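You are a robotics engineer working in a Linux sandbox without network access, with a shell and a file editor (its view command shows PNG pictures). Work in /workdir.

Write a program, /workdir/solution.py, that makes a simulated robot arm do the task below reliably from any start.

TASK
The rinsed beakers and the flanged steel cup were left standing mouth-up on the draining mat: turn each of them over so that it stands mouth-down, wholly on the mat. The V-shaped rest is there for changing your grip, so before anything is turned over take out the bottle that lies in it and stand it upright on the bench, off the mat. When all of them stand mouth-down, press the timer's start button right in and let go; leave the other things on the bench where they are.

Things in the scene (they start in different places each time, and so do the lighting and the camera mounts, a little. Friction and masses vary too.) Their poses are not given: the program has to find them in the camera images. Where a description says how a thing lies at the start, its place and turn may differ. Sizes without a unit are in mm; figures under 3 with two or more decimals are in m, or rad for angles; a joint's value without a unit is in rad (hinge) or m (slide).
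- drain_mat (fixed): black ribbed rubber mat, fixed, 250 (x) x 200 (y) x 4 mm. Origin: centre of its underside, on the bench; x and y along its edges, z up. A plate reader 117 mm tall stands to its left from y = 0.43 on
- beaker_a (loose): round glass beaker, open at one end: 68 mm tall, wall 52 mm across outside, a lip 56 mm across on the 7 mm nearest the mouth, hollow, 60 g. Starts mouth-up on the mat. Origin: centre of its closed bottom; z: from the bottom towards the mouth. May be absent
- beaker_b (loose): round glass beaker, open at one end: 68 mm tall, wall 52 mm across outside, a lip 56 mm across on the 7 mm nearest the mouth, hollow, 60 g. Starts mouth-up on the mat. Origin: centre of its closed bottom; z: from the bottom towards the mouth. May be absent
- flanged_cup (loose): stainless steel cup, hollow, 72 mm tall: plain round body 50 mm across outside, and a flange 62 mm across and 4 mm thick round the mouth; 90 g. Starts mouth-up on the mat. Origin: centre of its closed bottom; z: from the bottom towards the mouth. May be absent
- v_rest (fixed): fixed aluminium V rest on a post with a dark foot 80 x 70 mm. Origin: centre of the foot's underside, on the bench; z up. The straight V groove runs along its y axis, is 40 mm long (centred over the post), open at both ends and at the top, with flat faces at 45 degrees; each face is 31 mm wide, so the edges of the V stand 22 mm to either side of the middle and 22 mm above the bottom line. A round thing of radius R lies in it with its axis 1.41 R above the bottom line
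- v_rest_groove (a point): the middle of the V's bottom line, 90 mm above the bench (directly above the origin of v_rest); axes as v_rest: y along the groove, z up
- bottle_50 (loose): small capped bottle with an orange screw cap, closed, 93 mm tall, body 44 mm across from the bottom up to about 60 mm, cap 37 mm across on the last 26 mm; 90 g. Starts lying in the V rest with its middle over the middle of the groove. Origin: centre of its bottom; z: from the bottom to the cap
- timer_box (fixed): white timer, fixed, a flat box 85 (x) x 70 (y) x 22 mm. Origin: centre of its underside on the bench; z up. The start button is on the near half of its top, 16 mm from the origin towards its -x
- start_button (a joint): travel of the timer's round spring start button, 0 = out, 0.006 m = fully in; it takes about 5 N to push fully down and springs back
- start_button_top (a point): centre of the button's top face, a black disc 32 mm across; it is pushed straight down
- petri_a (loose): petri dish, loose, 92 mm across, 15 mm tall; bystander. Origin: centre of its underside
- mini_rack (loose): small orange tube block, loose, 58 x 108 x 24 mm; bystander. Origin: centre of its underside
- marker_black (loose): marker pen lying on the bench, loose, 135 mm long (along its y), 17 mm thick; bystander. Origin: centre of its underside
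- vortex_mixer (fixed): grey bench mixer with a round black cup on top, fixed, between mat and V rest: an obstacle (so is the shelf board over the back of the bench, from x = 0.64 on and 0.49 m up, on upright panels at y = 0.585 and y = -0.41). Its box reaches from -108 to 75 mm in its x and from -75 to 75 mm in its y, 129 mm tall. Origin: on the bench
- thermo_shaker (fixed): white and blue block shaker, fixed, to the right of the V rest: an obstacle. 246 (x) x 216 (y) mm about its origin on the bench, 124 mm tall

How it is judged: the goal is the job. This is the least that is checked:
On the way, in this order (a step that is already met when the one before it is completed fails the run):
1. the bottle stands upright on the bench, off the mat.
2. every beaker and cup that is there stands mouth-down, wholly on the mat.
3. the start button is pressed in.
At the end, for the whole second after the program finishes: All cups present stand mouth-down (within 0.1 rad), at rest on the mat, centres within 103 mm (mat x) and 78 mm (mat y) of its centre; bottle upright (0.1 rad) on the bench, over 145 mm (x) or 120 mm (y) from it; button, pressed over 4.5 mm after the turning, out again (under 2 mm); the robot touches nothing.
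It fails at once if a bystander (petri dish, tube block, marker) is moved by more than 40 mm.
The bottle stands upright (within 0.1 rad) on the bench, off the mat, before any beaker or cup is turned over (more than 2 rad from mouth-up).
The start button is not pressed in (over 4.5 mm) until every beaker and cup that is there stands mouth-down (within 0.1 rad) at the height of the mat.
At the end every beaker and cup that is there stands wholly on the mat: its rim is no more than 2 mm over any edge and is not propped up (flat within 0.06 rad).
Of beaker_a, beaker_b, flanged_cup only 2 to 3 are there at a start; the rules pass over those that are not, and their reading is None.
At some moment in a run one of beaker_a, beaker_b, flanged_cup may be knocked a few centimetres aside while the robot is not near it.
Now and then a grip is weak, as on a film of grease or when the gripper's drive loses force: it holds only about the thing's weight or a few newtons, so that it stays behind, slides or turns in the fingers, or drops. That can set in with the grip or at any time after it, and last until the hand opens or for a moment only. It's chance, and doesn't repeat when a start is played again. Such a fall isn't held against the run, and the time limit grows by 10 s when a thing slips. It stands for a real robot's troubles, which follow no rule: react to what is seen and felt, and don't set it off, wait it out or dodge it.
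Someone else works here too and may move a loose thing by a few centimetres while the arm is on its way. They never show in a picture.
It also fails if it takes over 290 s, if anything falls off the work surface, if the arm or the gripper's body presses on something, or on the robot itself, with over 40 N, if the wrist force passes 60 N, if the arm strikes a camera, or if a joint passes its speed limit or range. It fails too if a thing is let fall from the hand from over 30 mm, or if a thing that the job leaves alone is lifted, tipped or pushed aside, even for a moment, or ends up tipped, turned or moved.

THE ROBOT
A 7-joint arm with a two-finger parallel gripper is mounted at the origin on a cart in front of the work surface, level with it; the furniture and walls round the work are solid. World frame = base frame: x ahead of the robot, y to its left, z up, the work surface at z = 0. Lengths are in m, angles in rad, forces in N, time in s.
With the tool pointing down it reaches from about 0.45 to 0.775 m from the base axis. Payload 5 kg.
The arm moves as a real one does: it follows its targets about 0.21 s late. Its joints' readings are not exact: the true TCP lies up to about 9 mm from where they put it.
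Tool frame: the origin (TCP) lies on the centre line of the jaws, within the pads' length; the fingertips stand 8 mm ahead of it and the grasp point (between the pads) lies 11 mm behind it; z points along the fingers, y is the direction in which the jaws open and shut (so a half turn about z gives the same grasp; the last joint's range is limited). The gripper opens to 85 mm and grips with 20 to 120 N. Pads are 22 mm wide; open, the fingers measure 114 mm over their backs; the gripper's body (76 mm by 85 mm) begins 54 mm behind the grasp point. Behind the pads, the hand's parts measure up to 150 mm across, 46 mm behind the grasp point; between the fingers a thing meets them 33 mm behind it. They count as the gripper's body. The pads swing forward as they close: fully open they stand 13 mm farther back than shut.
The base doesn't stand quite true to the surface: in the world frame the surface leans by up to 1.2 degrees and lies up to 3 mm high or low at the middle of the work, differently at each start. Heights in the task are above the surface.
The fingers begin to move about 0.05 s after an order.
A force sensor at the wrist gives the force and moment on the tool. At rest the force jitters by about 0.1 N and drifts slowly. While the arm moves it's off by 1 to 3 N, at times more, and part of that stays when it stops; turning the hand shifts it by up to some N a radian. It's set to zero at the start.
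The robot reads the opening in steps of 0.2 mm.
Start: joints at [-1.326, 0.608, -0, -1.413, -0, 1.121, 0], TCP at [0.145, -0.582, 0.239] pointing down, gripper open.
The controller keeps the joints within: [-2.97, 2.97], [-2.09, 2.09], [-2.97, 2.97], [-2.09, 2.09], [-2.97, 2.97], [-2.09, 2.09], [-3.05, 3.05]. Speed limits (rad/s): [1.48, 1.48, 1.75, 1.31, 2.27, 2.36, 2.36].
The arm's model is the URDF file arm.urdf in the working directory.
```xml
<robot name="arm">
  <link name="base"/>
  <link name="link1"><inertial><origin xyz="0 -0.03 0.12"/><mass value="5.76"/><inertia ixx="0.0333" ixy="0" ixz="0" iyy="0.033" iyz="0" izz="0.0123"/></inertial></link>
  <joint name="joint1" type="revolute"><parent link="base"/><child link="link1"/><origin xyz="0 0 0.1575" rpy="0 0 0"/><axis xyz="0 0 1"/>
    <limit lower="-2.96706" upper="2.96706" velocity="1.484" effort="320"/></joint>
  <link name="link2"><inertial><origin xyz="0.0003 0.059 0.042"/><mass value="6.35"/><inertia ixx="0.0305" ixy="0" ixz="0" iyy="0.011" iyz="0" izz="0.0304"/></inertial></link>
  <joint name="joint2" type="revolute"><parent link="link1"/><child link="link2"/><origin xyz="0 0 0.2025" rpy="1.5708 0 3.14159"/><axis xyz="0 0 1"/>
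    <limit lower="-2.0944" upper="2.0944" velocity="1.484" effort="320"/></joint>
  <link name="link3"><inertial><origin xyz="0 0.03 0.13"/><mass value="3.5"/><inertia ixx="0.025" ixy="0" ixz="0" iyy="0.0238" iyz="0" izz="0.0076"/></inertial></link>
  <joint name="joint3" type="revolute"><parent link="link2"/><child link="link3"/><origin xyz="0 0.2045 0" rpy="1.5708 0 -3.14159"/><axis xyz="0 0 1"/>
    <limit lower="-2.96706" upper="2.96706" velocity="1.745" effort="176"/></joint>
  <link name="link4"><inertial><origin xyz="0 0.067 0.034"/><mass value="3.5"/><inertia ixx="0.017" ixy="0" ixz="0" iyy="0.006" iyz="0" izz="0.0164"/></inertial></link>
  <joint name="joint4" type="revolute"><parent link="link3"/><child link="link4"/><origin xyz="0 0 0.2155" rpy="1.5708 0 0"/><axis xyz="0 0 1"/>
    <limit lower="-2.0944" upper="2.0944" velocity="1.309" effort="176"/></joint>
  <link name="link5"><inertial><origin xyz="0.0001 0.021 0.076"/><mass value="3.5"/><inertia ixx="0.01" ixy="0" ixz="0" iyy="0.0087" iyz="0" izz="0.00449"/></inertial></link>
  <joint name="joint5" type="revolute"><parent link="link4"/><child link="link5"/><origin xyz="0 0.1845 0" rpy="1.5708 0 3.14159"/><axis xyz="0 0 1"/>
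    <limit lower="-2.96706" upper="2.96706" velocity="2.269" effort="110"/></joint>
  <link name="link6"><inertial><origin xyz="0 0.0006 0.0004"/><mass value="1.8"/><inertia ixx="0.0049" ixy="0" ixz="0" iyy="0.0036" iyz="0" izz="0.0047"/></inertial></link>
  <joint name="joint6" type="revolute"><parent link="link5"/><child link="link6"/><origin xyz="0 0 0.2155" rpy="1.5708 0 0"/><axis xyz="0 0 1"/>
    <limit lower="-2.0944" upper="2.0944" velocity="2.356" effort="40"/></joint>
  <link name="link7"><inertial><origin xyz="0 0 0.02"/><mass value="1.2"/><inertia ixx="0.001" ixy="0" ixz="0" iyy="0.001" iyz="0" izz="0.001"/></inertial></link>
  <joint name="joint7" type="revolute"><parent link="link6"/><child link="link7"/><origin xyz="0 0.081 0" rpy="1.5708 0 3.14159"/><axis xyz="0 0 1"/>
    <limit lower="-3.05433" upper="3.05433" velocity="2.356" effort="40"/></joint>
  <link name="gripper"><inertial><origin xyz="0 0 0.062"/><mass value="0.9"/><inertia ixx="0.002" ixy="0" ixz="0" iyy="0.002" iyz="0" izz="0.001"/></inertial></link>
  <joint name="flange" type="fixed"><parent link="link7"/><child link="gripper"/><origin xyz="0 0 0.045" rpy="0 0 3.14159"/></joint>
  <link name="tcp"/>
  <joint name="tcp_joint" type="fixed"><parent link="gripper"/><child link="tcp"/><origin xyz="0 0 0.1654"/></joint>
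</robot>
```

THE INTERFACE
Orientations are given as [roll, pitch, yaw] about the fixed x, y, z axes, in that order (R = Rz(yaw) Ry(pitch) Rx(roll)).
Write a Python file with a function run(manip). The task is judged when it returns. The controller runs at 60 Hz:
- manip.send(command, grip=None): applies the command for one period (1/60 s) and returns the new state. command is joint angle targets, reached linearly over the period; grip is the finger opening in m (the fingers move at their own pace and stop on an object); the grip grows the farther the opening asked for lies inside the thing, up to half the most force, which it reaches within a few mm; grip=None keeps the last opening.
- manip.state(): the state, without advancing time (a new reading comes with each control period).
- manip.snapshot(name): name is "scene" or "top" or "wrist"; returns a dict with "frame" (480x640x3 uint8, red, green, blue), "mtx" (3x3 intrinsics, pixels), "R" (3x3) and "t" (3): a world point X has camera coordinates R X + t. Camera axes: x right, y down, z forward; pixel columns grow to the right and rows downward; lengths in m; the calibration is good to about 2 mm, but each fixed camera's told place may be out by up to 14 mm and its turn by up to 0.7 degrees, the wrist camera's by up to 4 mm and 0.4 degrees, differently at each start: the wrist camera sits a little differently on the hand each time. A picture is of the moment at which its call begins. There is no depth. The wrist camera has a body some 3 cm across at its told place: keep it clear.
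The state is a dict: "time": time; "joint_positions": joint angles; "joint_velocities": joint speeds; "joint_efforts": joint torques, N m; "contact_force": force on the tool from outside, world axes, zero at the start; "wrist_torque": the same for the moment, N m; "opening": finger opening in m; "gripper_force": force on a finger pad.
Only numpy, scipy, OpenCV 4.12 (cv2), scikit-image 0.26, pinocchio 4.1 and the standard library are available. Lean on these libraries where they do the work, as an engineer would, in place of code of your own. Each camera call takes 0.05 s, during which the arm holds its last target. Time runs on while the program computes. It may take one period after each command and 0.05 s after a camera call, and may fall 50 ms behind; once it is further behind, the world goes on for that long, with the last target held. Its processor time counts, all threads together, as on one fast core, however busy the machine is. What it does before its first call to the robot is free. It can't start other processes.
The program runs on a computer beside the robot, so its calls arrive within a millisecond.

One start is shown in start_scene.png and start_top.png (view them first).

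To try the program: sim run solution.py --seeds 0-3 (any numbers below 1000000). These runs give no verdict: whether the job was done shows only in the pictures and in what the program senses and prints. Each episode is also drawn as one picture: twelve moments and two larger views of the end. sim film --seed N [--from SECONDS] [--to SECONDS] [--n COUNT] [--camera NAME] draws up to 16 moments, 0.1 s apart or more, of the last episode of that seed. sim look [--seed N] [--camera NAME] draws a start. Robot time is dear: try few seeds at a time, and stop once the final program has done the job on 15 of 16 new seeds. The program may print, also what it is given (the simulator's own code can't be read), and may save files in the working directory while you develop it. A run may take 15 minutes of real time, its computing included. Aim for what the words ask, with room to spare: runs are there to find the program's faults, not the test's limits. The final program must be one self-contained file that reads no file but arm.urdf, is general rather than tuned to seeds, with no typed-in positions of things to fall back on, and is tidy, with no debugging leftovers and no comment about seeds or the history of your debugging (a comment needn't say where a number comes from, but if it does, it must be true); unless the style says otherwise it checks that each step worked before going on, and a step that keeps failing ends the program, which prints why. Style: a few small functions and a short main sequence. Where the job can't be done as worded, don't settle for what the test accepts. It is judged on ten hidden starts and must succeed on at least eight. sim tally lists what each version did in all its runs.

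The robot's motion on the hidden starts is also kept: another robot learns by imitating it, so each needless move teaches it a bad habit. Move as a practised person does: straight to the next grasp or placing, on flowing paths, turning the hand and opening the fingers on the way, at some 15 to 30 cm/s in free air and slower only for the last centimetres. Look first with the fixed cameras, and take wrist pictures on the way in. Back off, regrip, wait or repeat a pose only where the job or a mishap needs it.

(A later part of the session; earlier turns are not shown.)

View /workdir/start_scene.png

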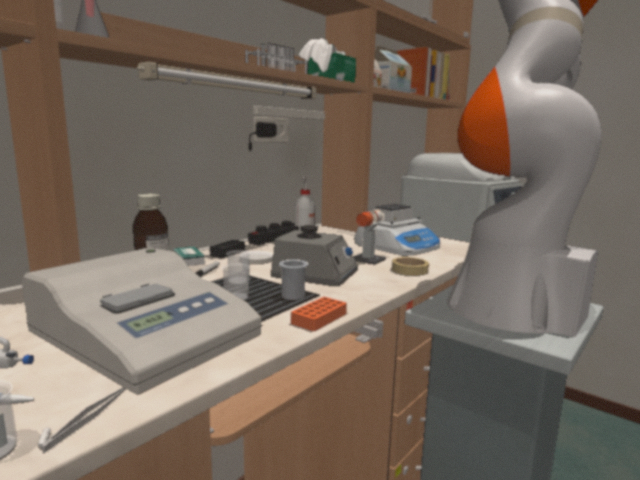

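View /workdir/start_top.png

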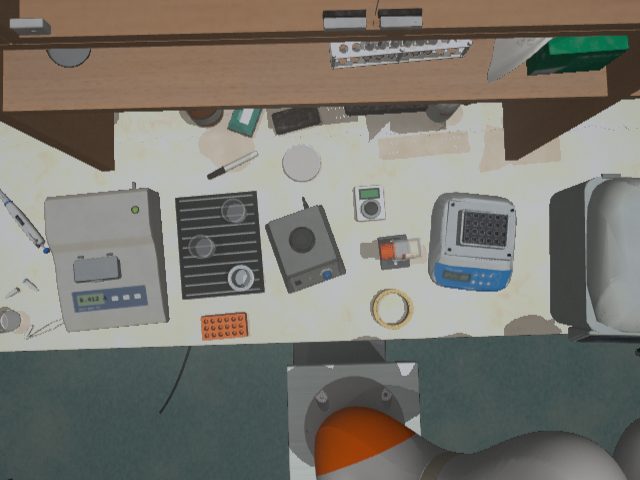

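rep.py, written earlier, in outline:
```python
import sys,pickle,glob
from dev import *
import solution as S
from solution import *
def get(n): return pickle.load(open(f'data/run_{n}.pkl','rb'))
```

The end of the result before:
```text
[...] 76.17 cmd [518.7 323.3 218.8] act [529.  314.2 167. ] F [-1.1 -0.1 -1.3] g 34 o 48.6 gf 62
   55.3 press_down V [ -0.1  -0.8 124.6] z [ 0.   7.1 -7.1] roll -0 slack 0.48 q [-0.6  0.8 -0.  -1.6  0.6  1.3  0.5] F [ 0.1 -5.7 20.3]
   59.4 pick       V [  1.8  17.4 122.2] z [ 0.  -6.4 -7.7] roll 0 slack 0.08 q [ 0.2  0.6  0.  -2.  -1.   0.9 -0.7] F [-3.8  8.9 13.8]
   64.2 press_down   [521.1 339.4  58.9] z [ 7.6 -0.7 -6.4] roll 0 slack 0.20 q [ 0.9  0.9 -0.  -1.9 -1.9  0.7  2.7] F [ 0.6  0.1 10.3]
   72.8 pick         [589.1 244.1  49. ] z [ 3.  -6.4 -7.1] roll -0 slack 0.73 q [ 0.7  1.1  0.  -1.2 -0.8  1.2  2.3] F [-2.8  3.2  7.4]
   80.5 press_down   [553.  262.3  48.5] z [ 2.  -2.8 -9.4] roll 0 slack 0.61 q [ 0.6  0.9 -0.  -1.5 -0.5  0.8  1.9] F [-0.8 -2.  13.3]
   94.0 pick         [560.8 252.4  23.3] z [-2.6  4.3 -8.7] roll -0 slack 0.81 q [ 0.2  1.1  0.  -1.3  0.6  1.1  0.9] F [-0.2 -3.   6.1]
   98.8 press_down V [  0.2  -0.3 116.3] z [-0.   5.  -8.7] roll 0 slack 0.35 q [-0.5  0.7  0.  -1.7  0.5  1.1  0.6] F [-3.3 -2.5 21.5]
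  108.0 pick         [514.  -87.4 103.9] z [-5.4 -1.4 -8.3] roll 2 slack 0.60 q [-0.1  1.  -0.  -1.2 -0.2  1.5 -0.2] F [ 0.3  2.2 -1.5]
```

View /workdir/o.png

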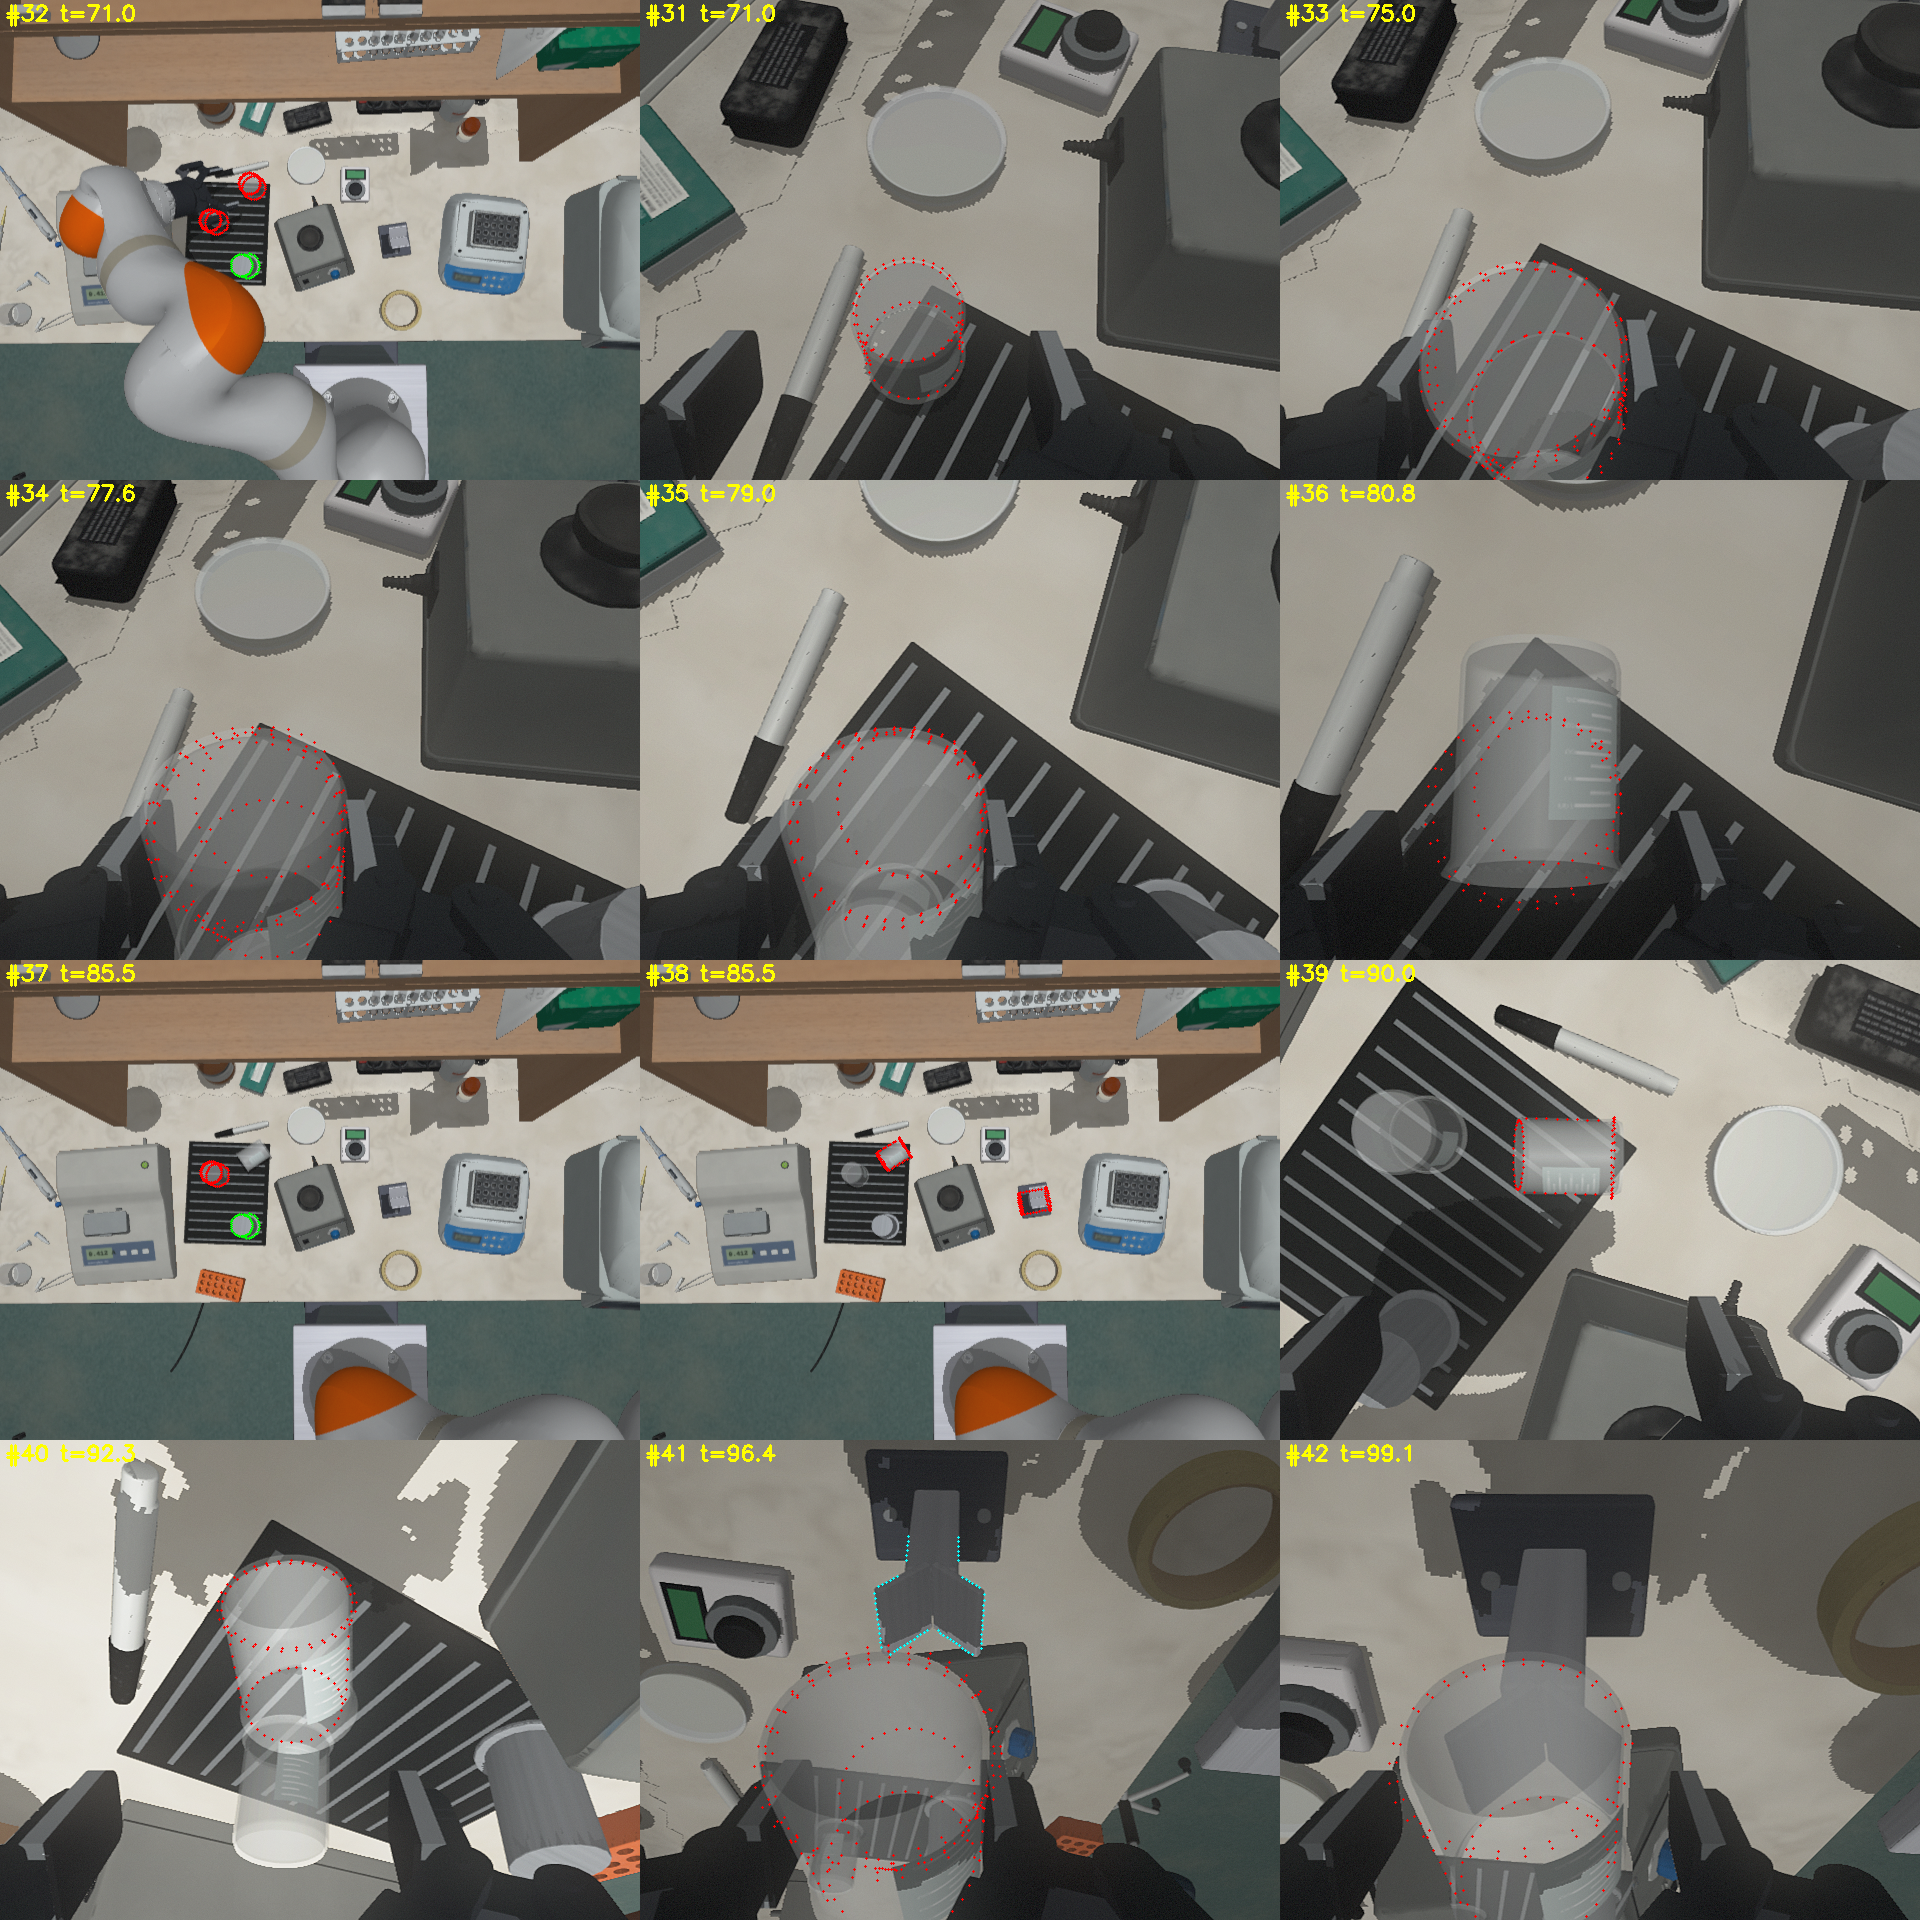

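```bash
cd /workdir && cat > weak.py <<'EOF'
from rep import *
for n in sys.argv[1:] or [f[9:13] for f in sorted(glob.glob('data/run_*.pkl'))]:
    r=get(n); t=np.array([s['time'] for q,g,s in r['log']]); gf=np.array([s['gripper_force'] for q,g,s in r['log']]); op=np.array([s['opening'] for q,g,s in r['log']]); g=np.array([g for q,g,s in r['log']])
    o=[]
    for te,name,k,x in r['ev']:
        if name=='pick' and k=='out':
            i=np.searchsorted(t,te); j=i
            while j<len(t) and g[j]<.04: j+=1
            o.append(f"{te:.0f}s gf {gf[i:j].min():.0f}-{gf[i:j].max():.0f} o {op[i]*1e3:.1f}>{op[j-1]*1e3:.1f}")
    print(n,' | '.join(o))
    print('     bottle',[(f['T']-f['guesses'][0])[:3,3].round(4)*1e3 for f in r['fits'] if f['shape']=='bottle' and len(f['guesses'])==1])
EOF
python weak.py
```

```text
0338 6s gf 59-60 o 35.6>35.5 | 16s gf 61-63 o 48.8>48.6 | 24s gf 60-62 o 48.3>48.1 | 35s gf 3-68 o 48.8>48.4 | 44s gf 60-63 o 49.0>48.8
     bottle [array([0.5, 2.7, 0.9]), array([0. , 1.7, 0.3]), array([ 1.4, -0.9, -1. ]), array([ 0.8,  0.2, -3.6])]
1813 5s gf 59-60 o 35.6>35.6 | 16s gf 61-63 o 48.8>48.8 | 24s gf 60-63 o 49.1>49.1 | 32s gf 60-62 o 49.0>49.0 | 41s gf 60-63 o 49.1>49.1
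     bottle [array([-1.1,  0.8,  2.1]), array([ 1. ,  1.2, -0.7]), array([-0.5,  0.7,  0.3])]
2367 5s gf 60-61 o 35.6>35.6 | 14s gf 61-64 o 49.0>49.0 | 22s gf 61-62 o 48.8>48.8 | 29s gf 61-63 o 49.0>49.0 | 36s gf 61-64 o 49.1>49.0 | 46s gf 62-67 o 60.5>60.5 | 53s gf 63-66 o 60.0>59.9
     bottle [array([-0.8,  3.5,  6.1]), array([-0. , -0.5,  1.3]), array([-0.2, -0.5,  1.5])]
2804 5s gf 60-61 o 35.5>35.5 | 15s gf 61-64 o 49.1>49.1 | 23s gf 61-64 o 49.0>49.0 | 29s gf 63-66 o 59.5>59.3 | 37s gf 63-65 o 59.5>59.3 | 46s gf 8-67 o 48.8>48.6 | 54s gf 61-64 o 49.1>49.0
     bottle [array([4.8, 4.2, 1.8]), array([0.7, 0.4, 0.1]), array([ 0.7,  1.6, -0.6])]
3226 5s gf 59-60 o 35.5>35.5 | 12s gf 61-63 o 49.0>49.0 | 20s gf 61-64 o 49.0>48.8 | 30s gf 63-65 o 59.5>59.5 | 40s gf 63-65 o 60.2>60.0
     bottle [array([-0.9,  3.8,  3.1]), array([ 1.3, -1.3, -1.1]), array([-0.6, -0.1,  4.7])]
4012 5s gf 11-61 o 35.6>35.5 | 16s gf 60-63 o 48.8>48.8 | 24s gf 60-62 o 49.0>48.8 | 32s gf 62-66 o 59.3>59.3 | 40s gf 7-71 o 59.7>58.8 | 51s gf 60-63 o 48.6>48.4 | 59s gf 60-62 o 49.0>49.0 | 73s gf 60-63 o 49.0>48.6 | 94s gf 61-63 o 49.0>49.0
     bottle [array([0.7, 0.9, 1.2]), array([ 4.3, -3.2, -1.4]), array([ 9. , -5.2, -3.9])]
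5132 5s gf 60-61 o 35.5>35.5 | 14s gf 63-66 o 60.0>59.9 | 21s gf 64-67 o 60.5>60.5 | 28s gf 61-63 o 49.0>49.0 | 35s gf 61-63 o 49.0>49.0 | 45s gf 61-63 o 48.8>48.8 | 53s gf 62-64 o 48.8>48.8
     bottle [array([2.1, 4.4, 2.5]), array([-0.7,  0.2,  1.1]), array([ 1.3,  1.2, -1. ])]
5675 5s gf 7-64 o 35.6>35.5 | 14s gf 23-62 o 49.0>49.5 | 23s gf 61-62 o 49.1>49.1 | 30s gf 63-66 o 59.5>59.5 | 38s gf 63-65 o 60.5>60.5 | 47s gf 61-63 o 48.8>48.8 | 55s gf 61-63 o 48.8>48.8
     bottle [array([0.4, 2.5, 2.8]), array([ 1.5, -2.3,  2. ]), array([ 0.1, -0.3,  0. ]), array([-4.5,  1.5,  2.9])]
6607 5s gf 59-60 o 35.6>35.6 | 13s gf 2-66 o 48.6>48.4 | 21s gf 22-65 o 49.0>48.4 | 30s gf 63-66 o 59.9>59.7 | 38s gf 62-65 o 60.5>60.4
     bottle [array([0.5, 2.8, 4.5]), array([ 2.5, -1.7, -1.9]), array([-0.1,  1.2,  2.7])]
7744 5s gf 59-61 o 35.8>35.8 | 15s gf 62-66 o 59.2>59.0 | 23s gf 63-66 o 59.3>59.2 | 34s gf 61-76 o 48.8>48.8
     bottle [array([-2.6, -0.4, -1.5]), array([ 0.8, -0.6,  0.8]), array([-2.9,  3.7, -3.2])]
8963 5s gf 30-63 o 35.5>35.5 | 13s gf 22-68 o 48.8>48.8 | 21s gf 61-63 o 48.8>48.8 | 28s gf 61-66 o 60.7>60.5 | 35s gf 62-66 o 61.1>60.9 | 45s gf 61-62 o 49.1>49.0 | 52s gf 61-67 o 49.7>49.5 | 63s gf 61-67 o 60.7>60.7
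     bottle [array([-1.5,  2.6,  2.5]), array([ 5.2, -4. , -2.9]), array([ 0.2, -0. , -0.4]), array([-3.8,  1.6,  4.8])]
```

```bash
cd /workdir && cat > weak2.py <<'EOF'
from rep import *
for n in sys.argv[1:] or [f[9:13] for f in sorted(glob.glob('data/run_*.pkl'))]:
    r=get(n); t=np.array([s['time'] for q,g,s in r['log']]); gf=np.array([s['gripper_force'] for q,g,s in r['log']]); op=np.array([s['opening'] for q,g,s in r['log']]); g=np.array([g for q,g,s in r['log']])
    for te,name,k,x in r['ev']:
        if name=='pick' and k=='out':
            i=np.searchsorted(t,te); j=i
            while j<len(t) and g[j]<.04: j+=1
            w=np.nonzero(gf[i:j]<50)[0]
            if len(w):
                a,b=i+w[0],i+w[-1]
                print(n,f'hold {te:.1f}-{t[j-1]:.1f} weak {t[a]:.2f}-{t[b]:.2f}','gf',gf[a-1:b+3:max(1,(b-a)//14)].round().astype(int).tolist(),'\n      o',(op[a-1:b+3:max(1,(b-a)//14)]*1e3).round(1).tolist())
EOF
python weak2.py
```

```text
0338 hold 34.9-39.4 weak 35.18-35.28 gf [62, 32, 21, 10, 7, 5, 4, 3, 68, 64] 
      o [48.6, 49.5, 49.8, 50.2, 50.2, 50.3, 50.3, 50.3, 48.4, 48.4]
2804 hold 46.5-50.5 weak 46.69-49.52 gf [50, 9, 9, 9, 9, 9, 9, 9, 9, 9, 9, 9, 9, 9, 9, 9] 
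      o [49.1, 50.2, 50.2, 50.2, 50.2, 50.2, 50.2, 50.2, 50.2, 50.2, 50.2, 50.2, 50.2, 50.2, 50.2, 50.2]
4012 hold 5.3-10.5 weak 5.97-6.04 gf [60, 48, 24, 14, 11, 49, 61, 61] 
      o [35.6, 36.0, 36.5, 36.8, 37.0, 35.8, 35.5, 35.5]
4012 hold 40.4-44.9 weak 40.48-40.62 gf [68, 31, 22, 12, 10, 8, 8, 7, 7, 7, 71, 70] 
      o [59.2, 59.9, 60.0, 60.2, 60.2, 60.2, 60.2, 60.2, 60.2, 60.2, 58.8, 58.8]
5675 hold 4.6-9.7 weak 5.68-5.77 gf [60, 31, 20, 10, 10, 8, 7, 64, 60] 
      o [35.6, 36.3, 36.7, 37.0, 37.0, 37.0, 37.0, 35.5, 35.5]
5675 hold 13.9-18.6 weak 14.08-18.58 gf [62, 23, 23, 23, 23, 23, 23, 23, 23, 23, 23, 23, 23, 23, 23] 
      o [49.0, 50.0, 50.0, 50.0, 50.0, 50.0, 50.0, 50.0, 50.0, 50.0, 50.0, 50.0, 50.0, 50.0, 50.0]
6607 hold 13.2-17.0 weak 14.27-14.38 gf [51, 24, 15, 8, 6, 5, 4, 2, 33, 66, 65] 
      o [49.0, 49.7, 50.0, 50.2, 50.2, 50.3, 50.3, 50.3, 49.1, 48.4, 48.4]
6607 hold 20.8-25.0 weak 21.04-24.94 gf [51, 23, 23, 23, 23, 23, 23, 23, 23, 23, 23, 23, 23, 23, 23] 
      o [49.0, 49.5, 49.5, 49.5, 49.5, 49.5, 49.5, 49.5, 49.5, 49.5, 49.5, 49.5, 49.5, 49.5, 49.5]
8963 hold 4.6-9.3 weak 4.76-4.78 gf [59, 33, 30, 63, 62] 
      o [35.5, 36.2, 36.3, 35.5, 35.5]
8963 hold 13.5-17.5 weak 17.20-17.48 gf [68, 50, 31, 29, 24, 24, 23, 23, 23, 22, 23, 22, 22, 22, 22, 22, 22, 22, 22, 63, 62] 
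      o [48.4, 49.0, 49.3, 49.3, 49.5, 49.5, 49.7, 49.7, 49.7, 49.7, 49.7, 49.7, 49.7, 49.7, 49.7, 49.7, 49.7, 49.7, 49.7, 48.8, 48.8]
```

```bash
cd /workdir && cat > cal8.py <<'EOF'
from rep import *
import copy
FLIP=pose(turn=np.pi*X)
ids=['0338','1813','4012','5675','6607','3226']
cases=[]
for n in ids:
    r=get(n); seen=set()
    for f in r['fits']:
        if f['shape']=='beaker' and r['shots'][f['shot']][0]=='wrist' and f['shot'] not in seen:
            if any(g['shot']==f['shot'] and g['shape']=='steel cup' and g['score']>f['score'] for g in r['fits']): continue
            seen.add(f['shot']); T=f['T']; tag=''
            if n=='4012' and f['shot']>=34:
                if f['shot'] in(39,40,41,42): T=T@FLIP; tag='!'
                else: continue
            v=view(r,f); e=(v.eye-T[:3,3])@T[:3,:3]
            kind=('near ' if norm(e)<.17 else 'far ')+('mouth' if e[2]<-.04 else 'bottom' if e[2]>.04 else 'side')+tag
            cases.append((kind,v,T,n,f['shot']))
def variant(rings,walls=BEAKER.walls):
    B=copy.deepcopy(BEAKER); B.rings=rings; B.walls=walls; return B
V={'now':BEAKER,
 'out':variant([(-0.0335, 0.028, 0, True), (-0.0333, 0.0264, -1, False), (0.0313, 0.0238, 0, False),(0.0334, 0.025, 1, True)]),
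 'out2':variant([(-0.0335, 0.028, 0, True), (-0.0333, 0.0264, -1, False), (0.0313, 0.0238, 0, False),(0.0334, 0.025, 1, True)],[(-.026,0,.0255),(0,.03,.0255)]),
 'out3':variant([(-0.0335, 0.028, 0, True), (-0.0333, 0.0264, -1, False), (0.0313, 0.0238, 0, False),(0.033, 0.0242, 1, True)],[(-.026,0,.0255),(0,.03,.0255)]),
}
for k,B in V.items():
    print(k); res={}
    for kind,v,T,n,s in cases:
        sp=spans(.008,.008,.008) if '!' not in kind else np.r_[spans(.012,.012,.012),[[0,0,0,*(.15*unit(np.cross(T[:3,2],v.eye-T[:3,3])))],[0,0,0,*(.15*unit(v.eye-T[:3,3]))]]][[0,1,2,3]]
        a,A=v.fit(B,[T],sp,1024); b,_=v.fit(B,[T@FLIP],sp,1024); res.setdefault(kind,[]).append((a,a-b,norm((A-T)[:3,3])*1e3))
    for kind in sorted(res):
        x=np.array(res[kind]); print(f'  {kind:14s} n={len(x):2d} score {x[:,0].mean():.2f} min {x[:,0].min():.2f} margin {x[:,1].mean():.2f} min {x[:,1].min():.2f} moved {x[:,2].mean():.1f} max {x[:,2].max():.1f}')
EOF
python cal8.py
python - <<'EOF'
from rep import *
r=get('4012'); ims=[]
for i,(x0,y0) in ((36,(150,130)),(39,(140,110)),(40,(170,100))):
    im=r['shots'][i][2]['frame'][y0:y0+320,x0:x0+256,::-1]; ims.append(cv2.resize(im,None,fx=2.5,fy=2.5,interpolation=cv2.INTER_CUBIC))
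sheet(ims,3,'o.png')
EOF
```

View /workdir/o.png

```text
now
  far bottom     n=30 score 0.56 min 0.48 margin 0.14 min 0.05 moved 0.5 max 5.3
  far bottom!    n= 1 score 0.52 min 0.52 margin 0.05 min 0.05 moved 4.4 max 4.4
  far mouth      n=10 score 0.65 min 0.53 margin 0.15 min 0.08 moved 0.4 max 2.9
  far side!      n= 1 score 0.56 min 0.56 margin 0.01 min 0.01 moved 5.0 max 5.0
  near bottom    n= 6 score 0.53 min 0.50 margin 0.10 min 0.04 moved 0.9 max 2.8
  near bottom!   n= 2 score 0.54 min 0.52 margin 0.09 min 0.08 moved 4.8 max 5.6
  near mouth     n=20 score 0.63 min 0.55 margin 0.21 min 0.12 moved 0.1 max 0.6
out
  far bottom     n=30 score 0.56 min 0.48 margin 0.14 min 0.07 moved 0.5 max 5.3
  far bottom!    n= 1 score 0.52 min 0.52 margin 0.05 min 0.05 moved 4.4 max 4.4
  far mouth      n=10 score 0.63 min 0.50 margin 0.13 min 0.05 moved 0.7 max 4.5
  far side!      n= 1 score 0.52 min 0.52 margin 0.01 min 0.01 moved 7.3 max 7.3
  near bottom    n= 6 score 0.53 min 0.50 margin 0.12 min 0.06 moved 0.9 max 2.8
  near bottom!   n= 2 score 0.54 min 0.52 margin 0.13 min 0.12 moved 4.8 max 5.6
  near mouth     n=20 score 0.61 min 0.54 margin 0.19 min 0.11 moved 0.2 max 0.9
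out2
  far bottom     n=30 score 0.57 min 0.48 margin 0.13 min 0.07 moved 0.5 max 3.6
  far bottom!    n= 1 score 0.56 min 0.56 margin 0.08 min 0.08 moved 8.7 max 8.7
  far mouth      n=10 score 0.61 min 0.51 margin 0.11 min 0.04 moved 0.4 max 2.2
  far side!      n= 1 score 0.53 min 0.53 margin 0.01 min 0.01 moved 5.6 max 5.6
  near bottom    n= 6 score 0.54 min 0.51 margin 0.10 min 0.04 moved 0.7 max 2.4
  near bottom!   n= 2 score 0.54 min 0.52 margin 0.11 min 0.09 moved 5.0 max 5.3
  near mouth     n=20 score 0.61 min 0.54 margin 0.17 min 0.09 moved 0.2 max 0.9
out3
  far bottom     n=30 score 0.58 min 0.50 margin 0.13 min 0.07 moved 1.9 max 3.6
  far bottom!    n= 1 score 0.54 min 0.54 margin 0.06 min 0.06 moved 8.7 max 8.7
  far mouth      n=10 score 0.62 min 0.53 margin 0.10 min 0.06 moved 0.7 max 4.3
  far side!      n= 1 score 0.55 min 0.55 margin 0.01 min 0.01 moved 3.2 max 3.2
  near bottom    n= 6 score 0.53 min 0.51 margin 0.10 min 0.07 moved 1.7 max 6.2
  near bottom!   n= 2 score 0.49 min 0.49 margin 0.06 min 0.05 moved 5.7 max 6.1
  near mouth     n=20 score 0.61 min 0.55 margin 0.16 min 0.09 moved 0.1 max 0.8
```

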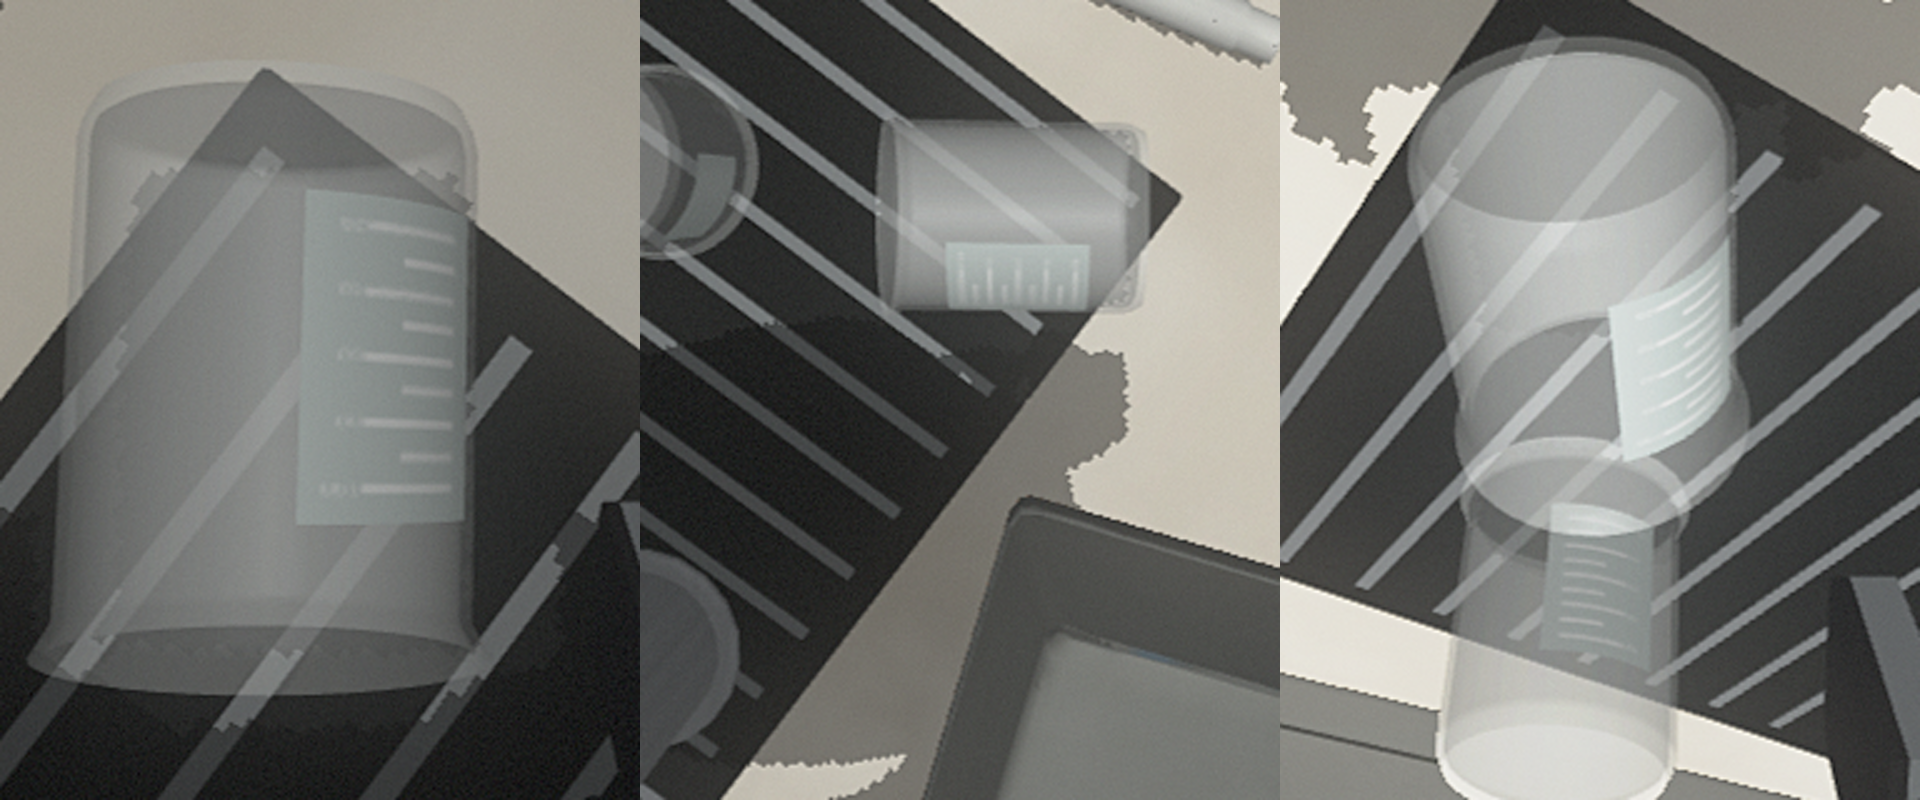

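```bash
cd /workdir && cat > cal9.py <<'EOF'
from rep import *
r=get('4012'); f33=[f for f in r['fits'] if f['shot']==33][0]
def toolof(r,f): return fk(np.array(r['shots'][f['shot']][1]['joint_positions']))
grip=inv(f33['guesses'][0])@toolof(r,f33)
ims=[]
for s in(33,34,35):
    f=[f for f in r['fits'] if f['shot']==s][0]; v=view(r,f); tool=toolof(r,f); axes=tool[:3,[2,0,1]]; res=[]
    for a in np.arange(-1.8,1.9,.2):
        g=tool@pose(-.012*Z,a*Y)@pose(.012*Z)@inv(grip); sc,T=v.fit(BEAKER,[g],spans(.02,.02,0,.15,axes),1024); res.append((sc,a,T,g))
    print(s,' '.join(f'{a:.1f}:{sc:.2f}' for sc,a,T,g in res))
    res.sort(key=lambda x:-x[0])
    for sc,a,T,g in res[:2]:
        im=v.frame[:,:,::-1].copy(); draw(v,BEAKER,T,im); cv2.putText(im,f'{s} {a:.1f} {sc:.2f} tilt {np.degrees(np.arccos(T[2,2])):.0f}',(5,20),0,.7,(0,255,255),2); ims.append(im)
sheet(ims,3,'o.png')
def hidden(q,eye,place):
    tcp=fk(q)[:3,3]; P=[DATA.oMi[i].translation.copy() for i in(2,4,6)]+[tcp]
    pts=np.vstack([np.linspace(a,b,8) for a,b in zip(P,P[1:])])
    return norm(np.cross(pts-place,unit(eye-place)),axis=1).min()
rows=[]
for n in ['0338','1813','4012','5675','6607','3226','7744']:
    r=get(n); B=[f for f in r['fits'] if f['shape']=='bottle'][-1]['T']; o=[]; last=-1
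    for f in r['fits']:
        if r['shots'][f['shot']][0]=='top' and f['t']>1 and len(f['guesses'])==1:
            q=np.array(r['shots'][f['shot']][1]['joint_positions'])
            rows.append((hidden(q,f['eye'],f['T'][:3,3]),f['score'],f['shape']))
            if f['shot']!=last:
                last=f['shot']; sc,T=view(r,f).fit(BOTTLE,[B],spans(.06,.06,0),2048); o.append(f"{hidden(q,f['eye'],B[:3,3])*100:.0f}:{sc:.2f}:{norm(T-B)*1e3:.0f}")
    print(n,B[:2,3]*1e3,*o)
print(' '.join(f'{a*100:.0f}:{b:.2f}' for a,b,c in sorted(rows)))
EOF
python cal9.py
```

View /workdir/o.png

```text
33 -1.8:0.14 -1.6:0.21 -1.4:0.15 -1.2:0.15 -1.0:0.25 -0.8:0.32 -0.6:0.31 -0.4:0.35 -0.2:0.48 -0.0:0.49 0.2:0.49 0.4:0.42 0.6:0.45 0.8:0.36 1.0:0.36 1.2:0.33 1.4:0.28 1.6:0.26 1.8:0.25
34 -1.8:0.16 -1.6:0.22 -1.4:0.18 -1.2:0.24 -1.0:0.27 -0.8:0.30 -0.6:0.43 -0.4:0.45 -0.2:0.39 -0.0:0.39 0.2:0.37 0.4:0.37 0.6:0.38 0.8:0.37 1.0:0.35 1.2:0.31 1.4:0.28 1.6:0.25 1.8:0.24
35 -1.8:0.14 -1.6:0.19 -1.4:0.18 -1.2:0.22 -1.0:0.23 -0.8:0.32 -0.6:0.42 -0.4:0.49 -0.2:0.41 -0.0:0.41 0.2:0.37 0.4:0.47 0.6:0.39 0.8:0.34 1.0:0.30 1.2:0.30 1.4:0.29 1.6:0.27 1.8:0.23
0338 [672.4 224.8] 33:0.75:6 34:0.75:3 0:0.41:67 34:0.75:7 16:0.75:7 18:0.75:7
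1813 [684.9 -69.5] 36:0.76:3 17:0.76:5 43:0.75:5 17:0.76:5 4:0.47:60 4:0.31:23
4012 [ 705.7 -266.7] 48:0.73:4 18:0.74:11 59:0.73:11 17:0.73:10 30:0.74:10 18:0.73:10 13:0.74:9 48:0.74:10 49:0.74:10 49:0.73:10
5675 [ 662.3 -183. ] 44:0.61:4 19:0.65:9 54:0.61:9 18:0.61:9 31:0.64:9 19:0.62:10 7:0.42:46 9:0.55:9
6607 [ 667.9 -137.2] 41:0.68:2 19:0.70:10 27:0.72:10 18:0.72:5 6:0.41:44 6:0.43:63
3226 [661.4 158.8] 31:0.72:5 30:0.72:5 4:0.54:51 30:0.72:2 24:0.72:2 25:0.72:2
7744 [ 438.6 -111.1] 39:0.69:7 11:0.71:5 13:0.71:5
1:0.45 2:0.64 3:0.65 3:0.68 3:0.64 4:0.60 4:0.67 4:0.45 4:0.67 4:0.63 4:0.62 4:0.65 5:0.69 5:0.69 5:0.75 5:0.68 5:0.70 6:0.69 6:0.70 6:0.54 6:0.46 7:0.64 7:0.50 7:0.46 7:0.44 7:0.69 8:0.59 9:0.76 10:0.66 10:0.72 11:0.54 12:0.65 12:0.50 12:0.65 12:0.53 12:0.62 14:0.67 15:0.78 15:0.64 15:0.69 17:0.69 19:0.75 21:0.75 21:0.78 21:0.76 21:0.72 21:0.61 21:0.70 23:0.68 23:0.61 23:0.75 23:0.59 23:0.75 23:0.68 23:0.67 24:0.65 24:0.65 25:0.71 25:0.71 26:0.66 27:0.66 28:0.66 28:0.75 28:0.75 28:0.78 29:0.78 30:0.68 31:0.69 32:0.65 35:0.78 35:0.68 35:0.68 35:0.65 35:0.70 35:0.73 37:0.65 37:0.76 37:0.69 37:0.75 38:0.75 38:0.67 39:0.62 40:0.64 40:0.65 41:0.65 41:0.67 44:0.78 44:0.78 45:0.64 54:0.66 54:0.66
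```

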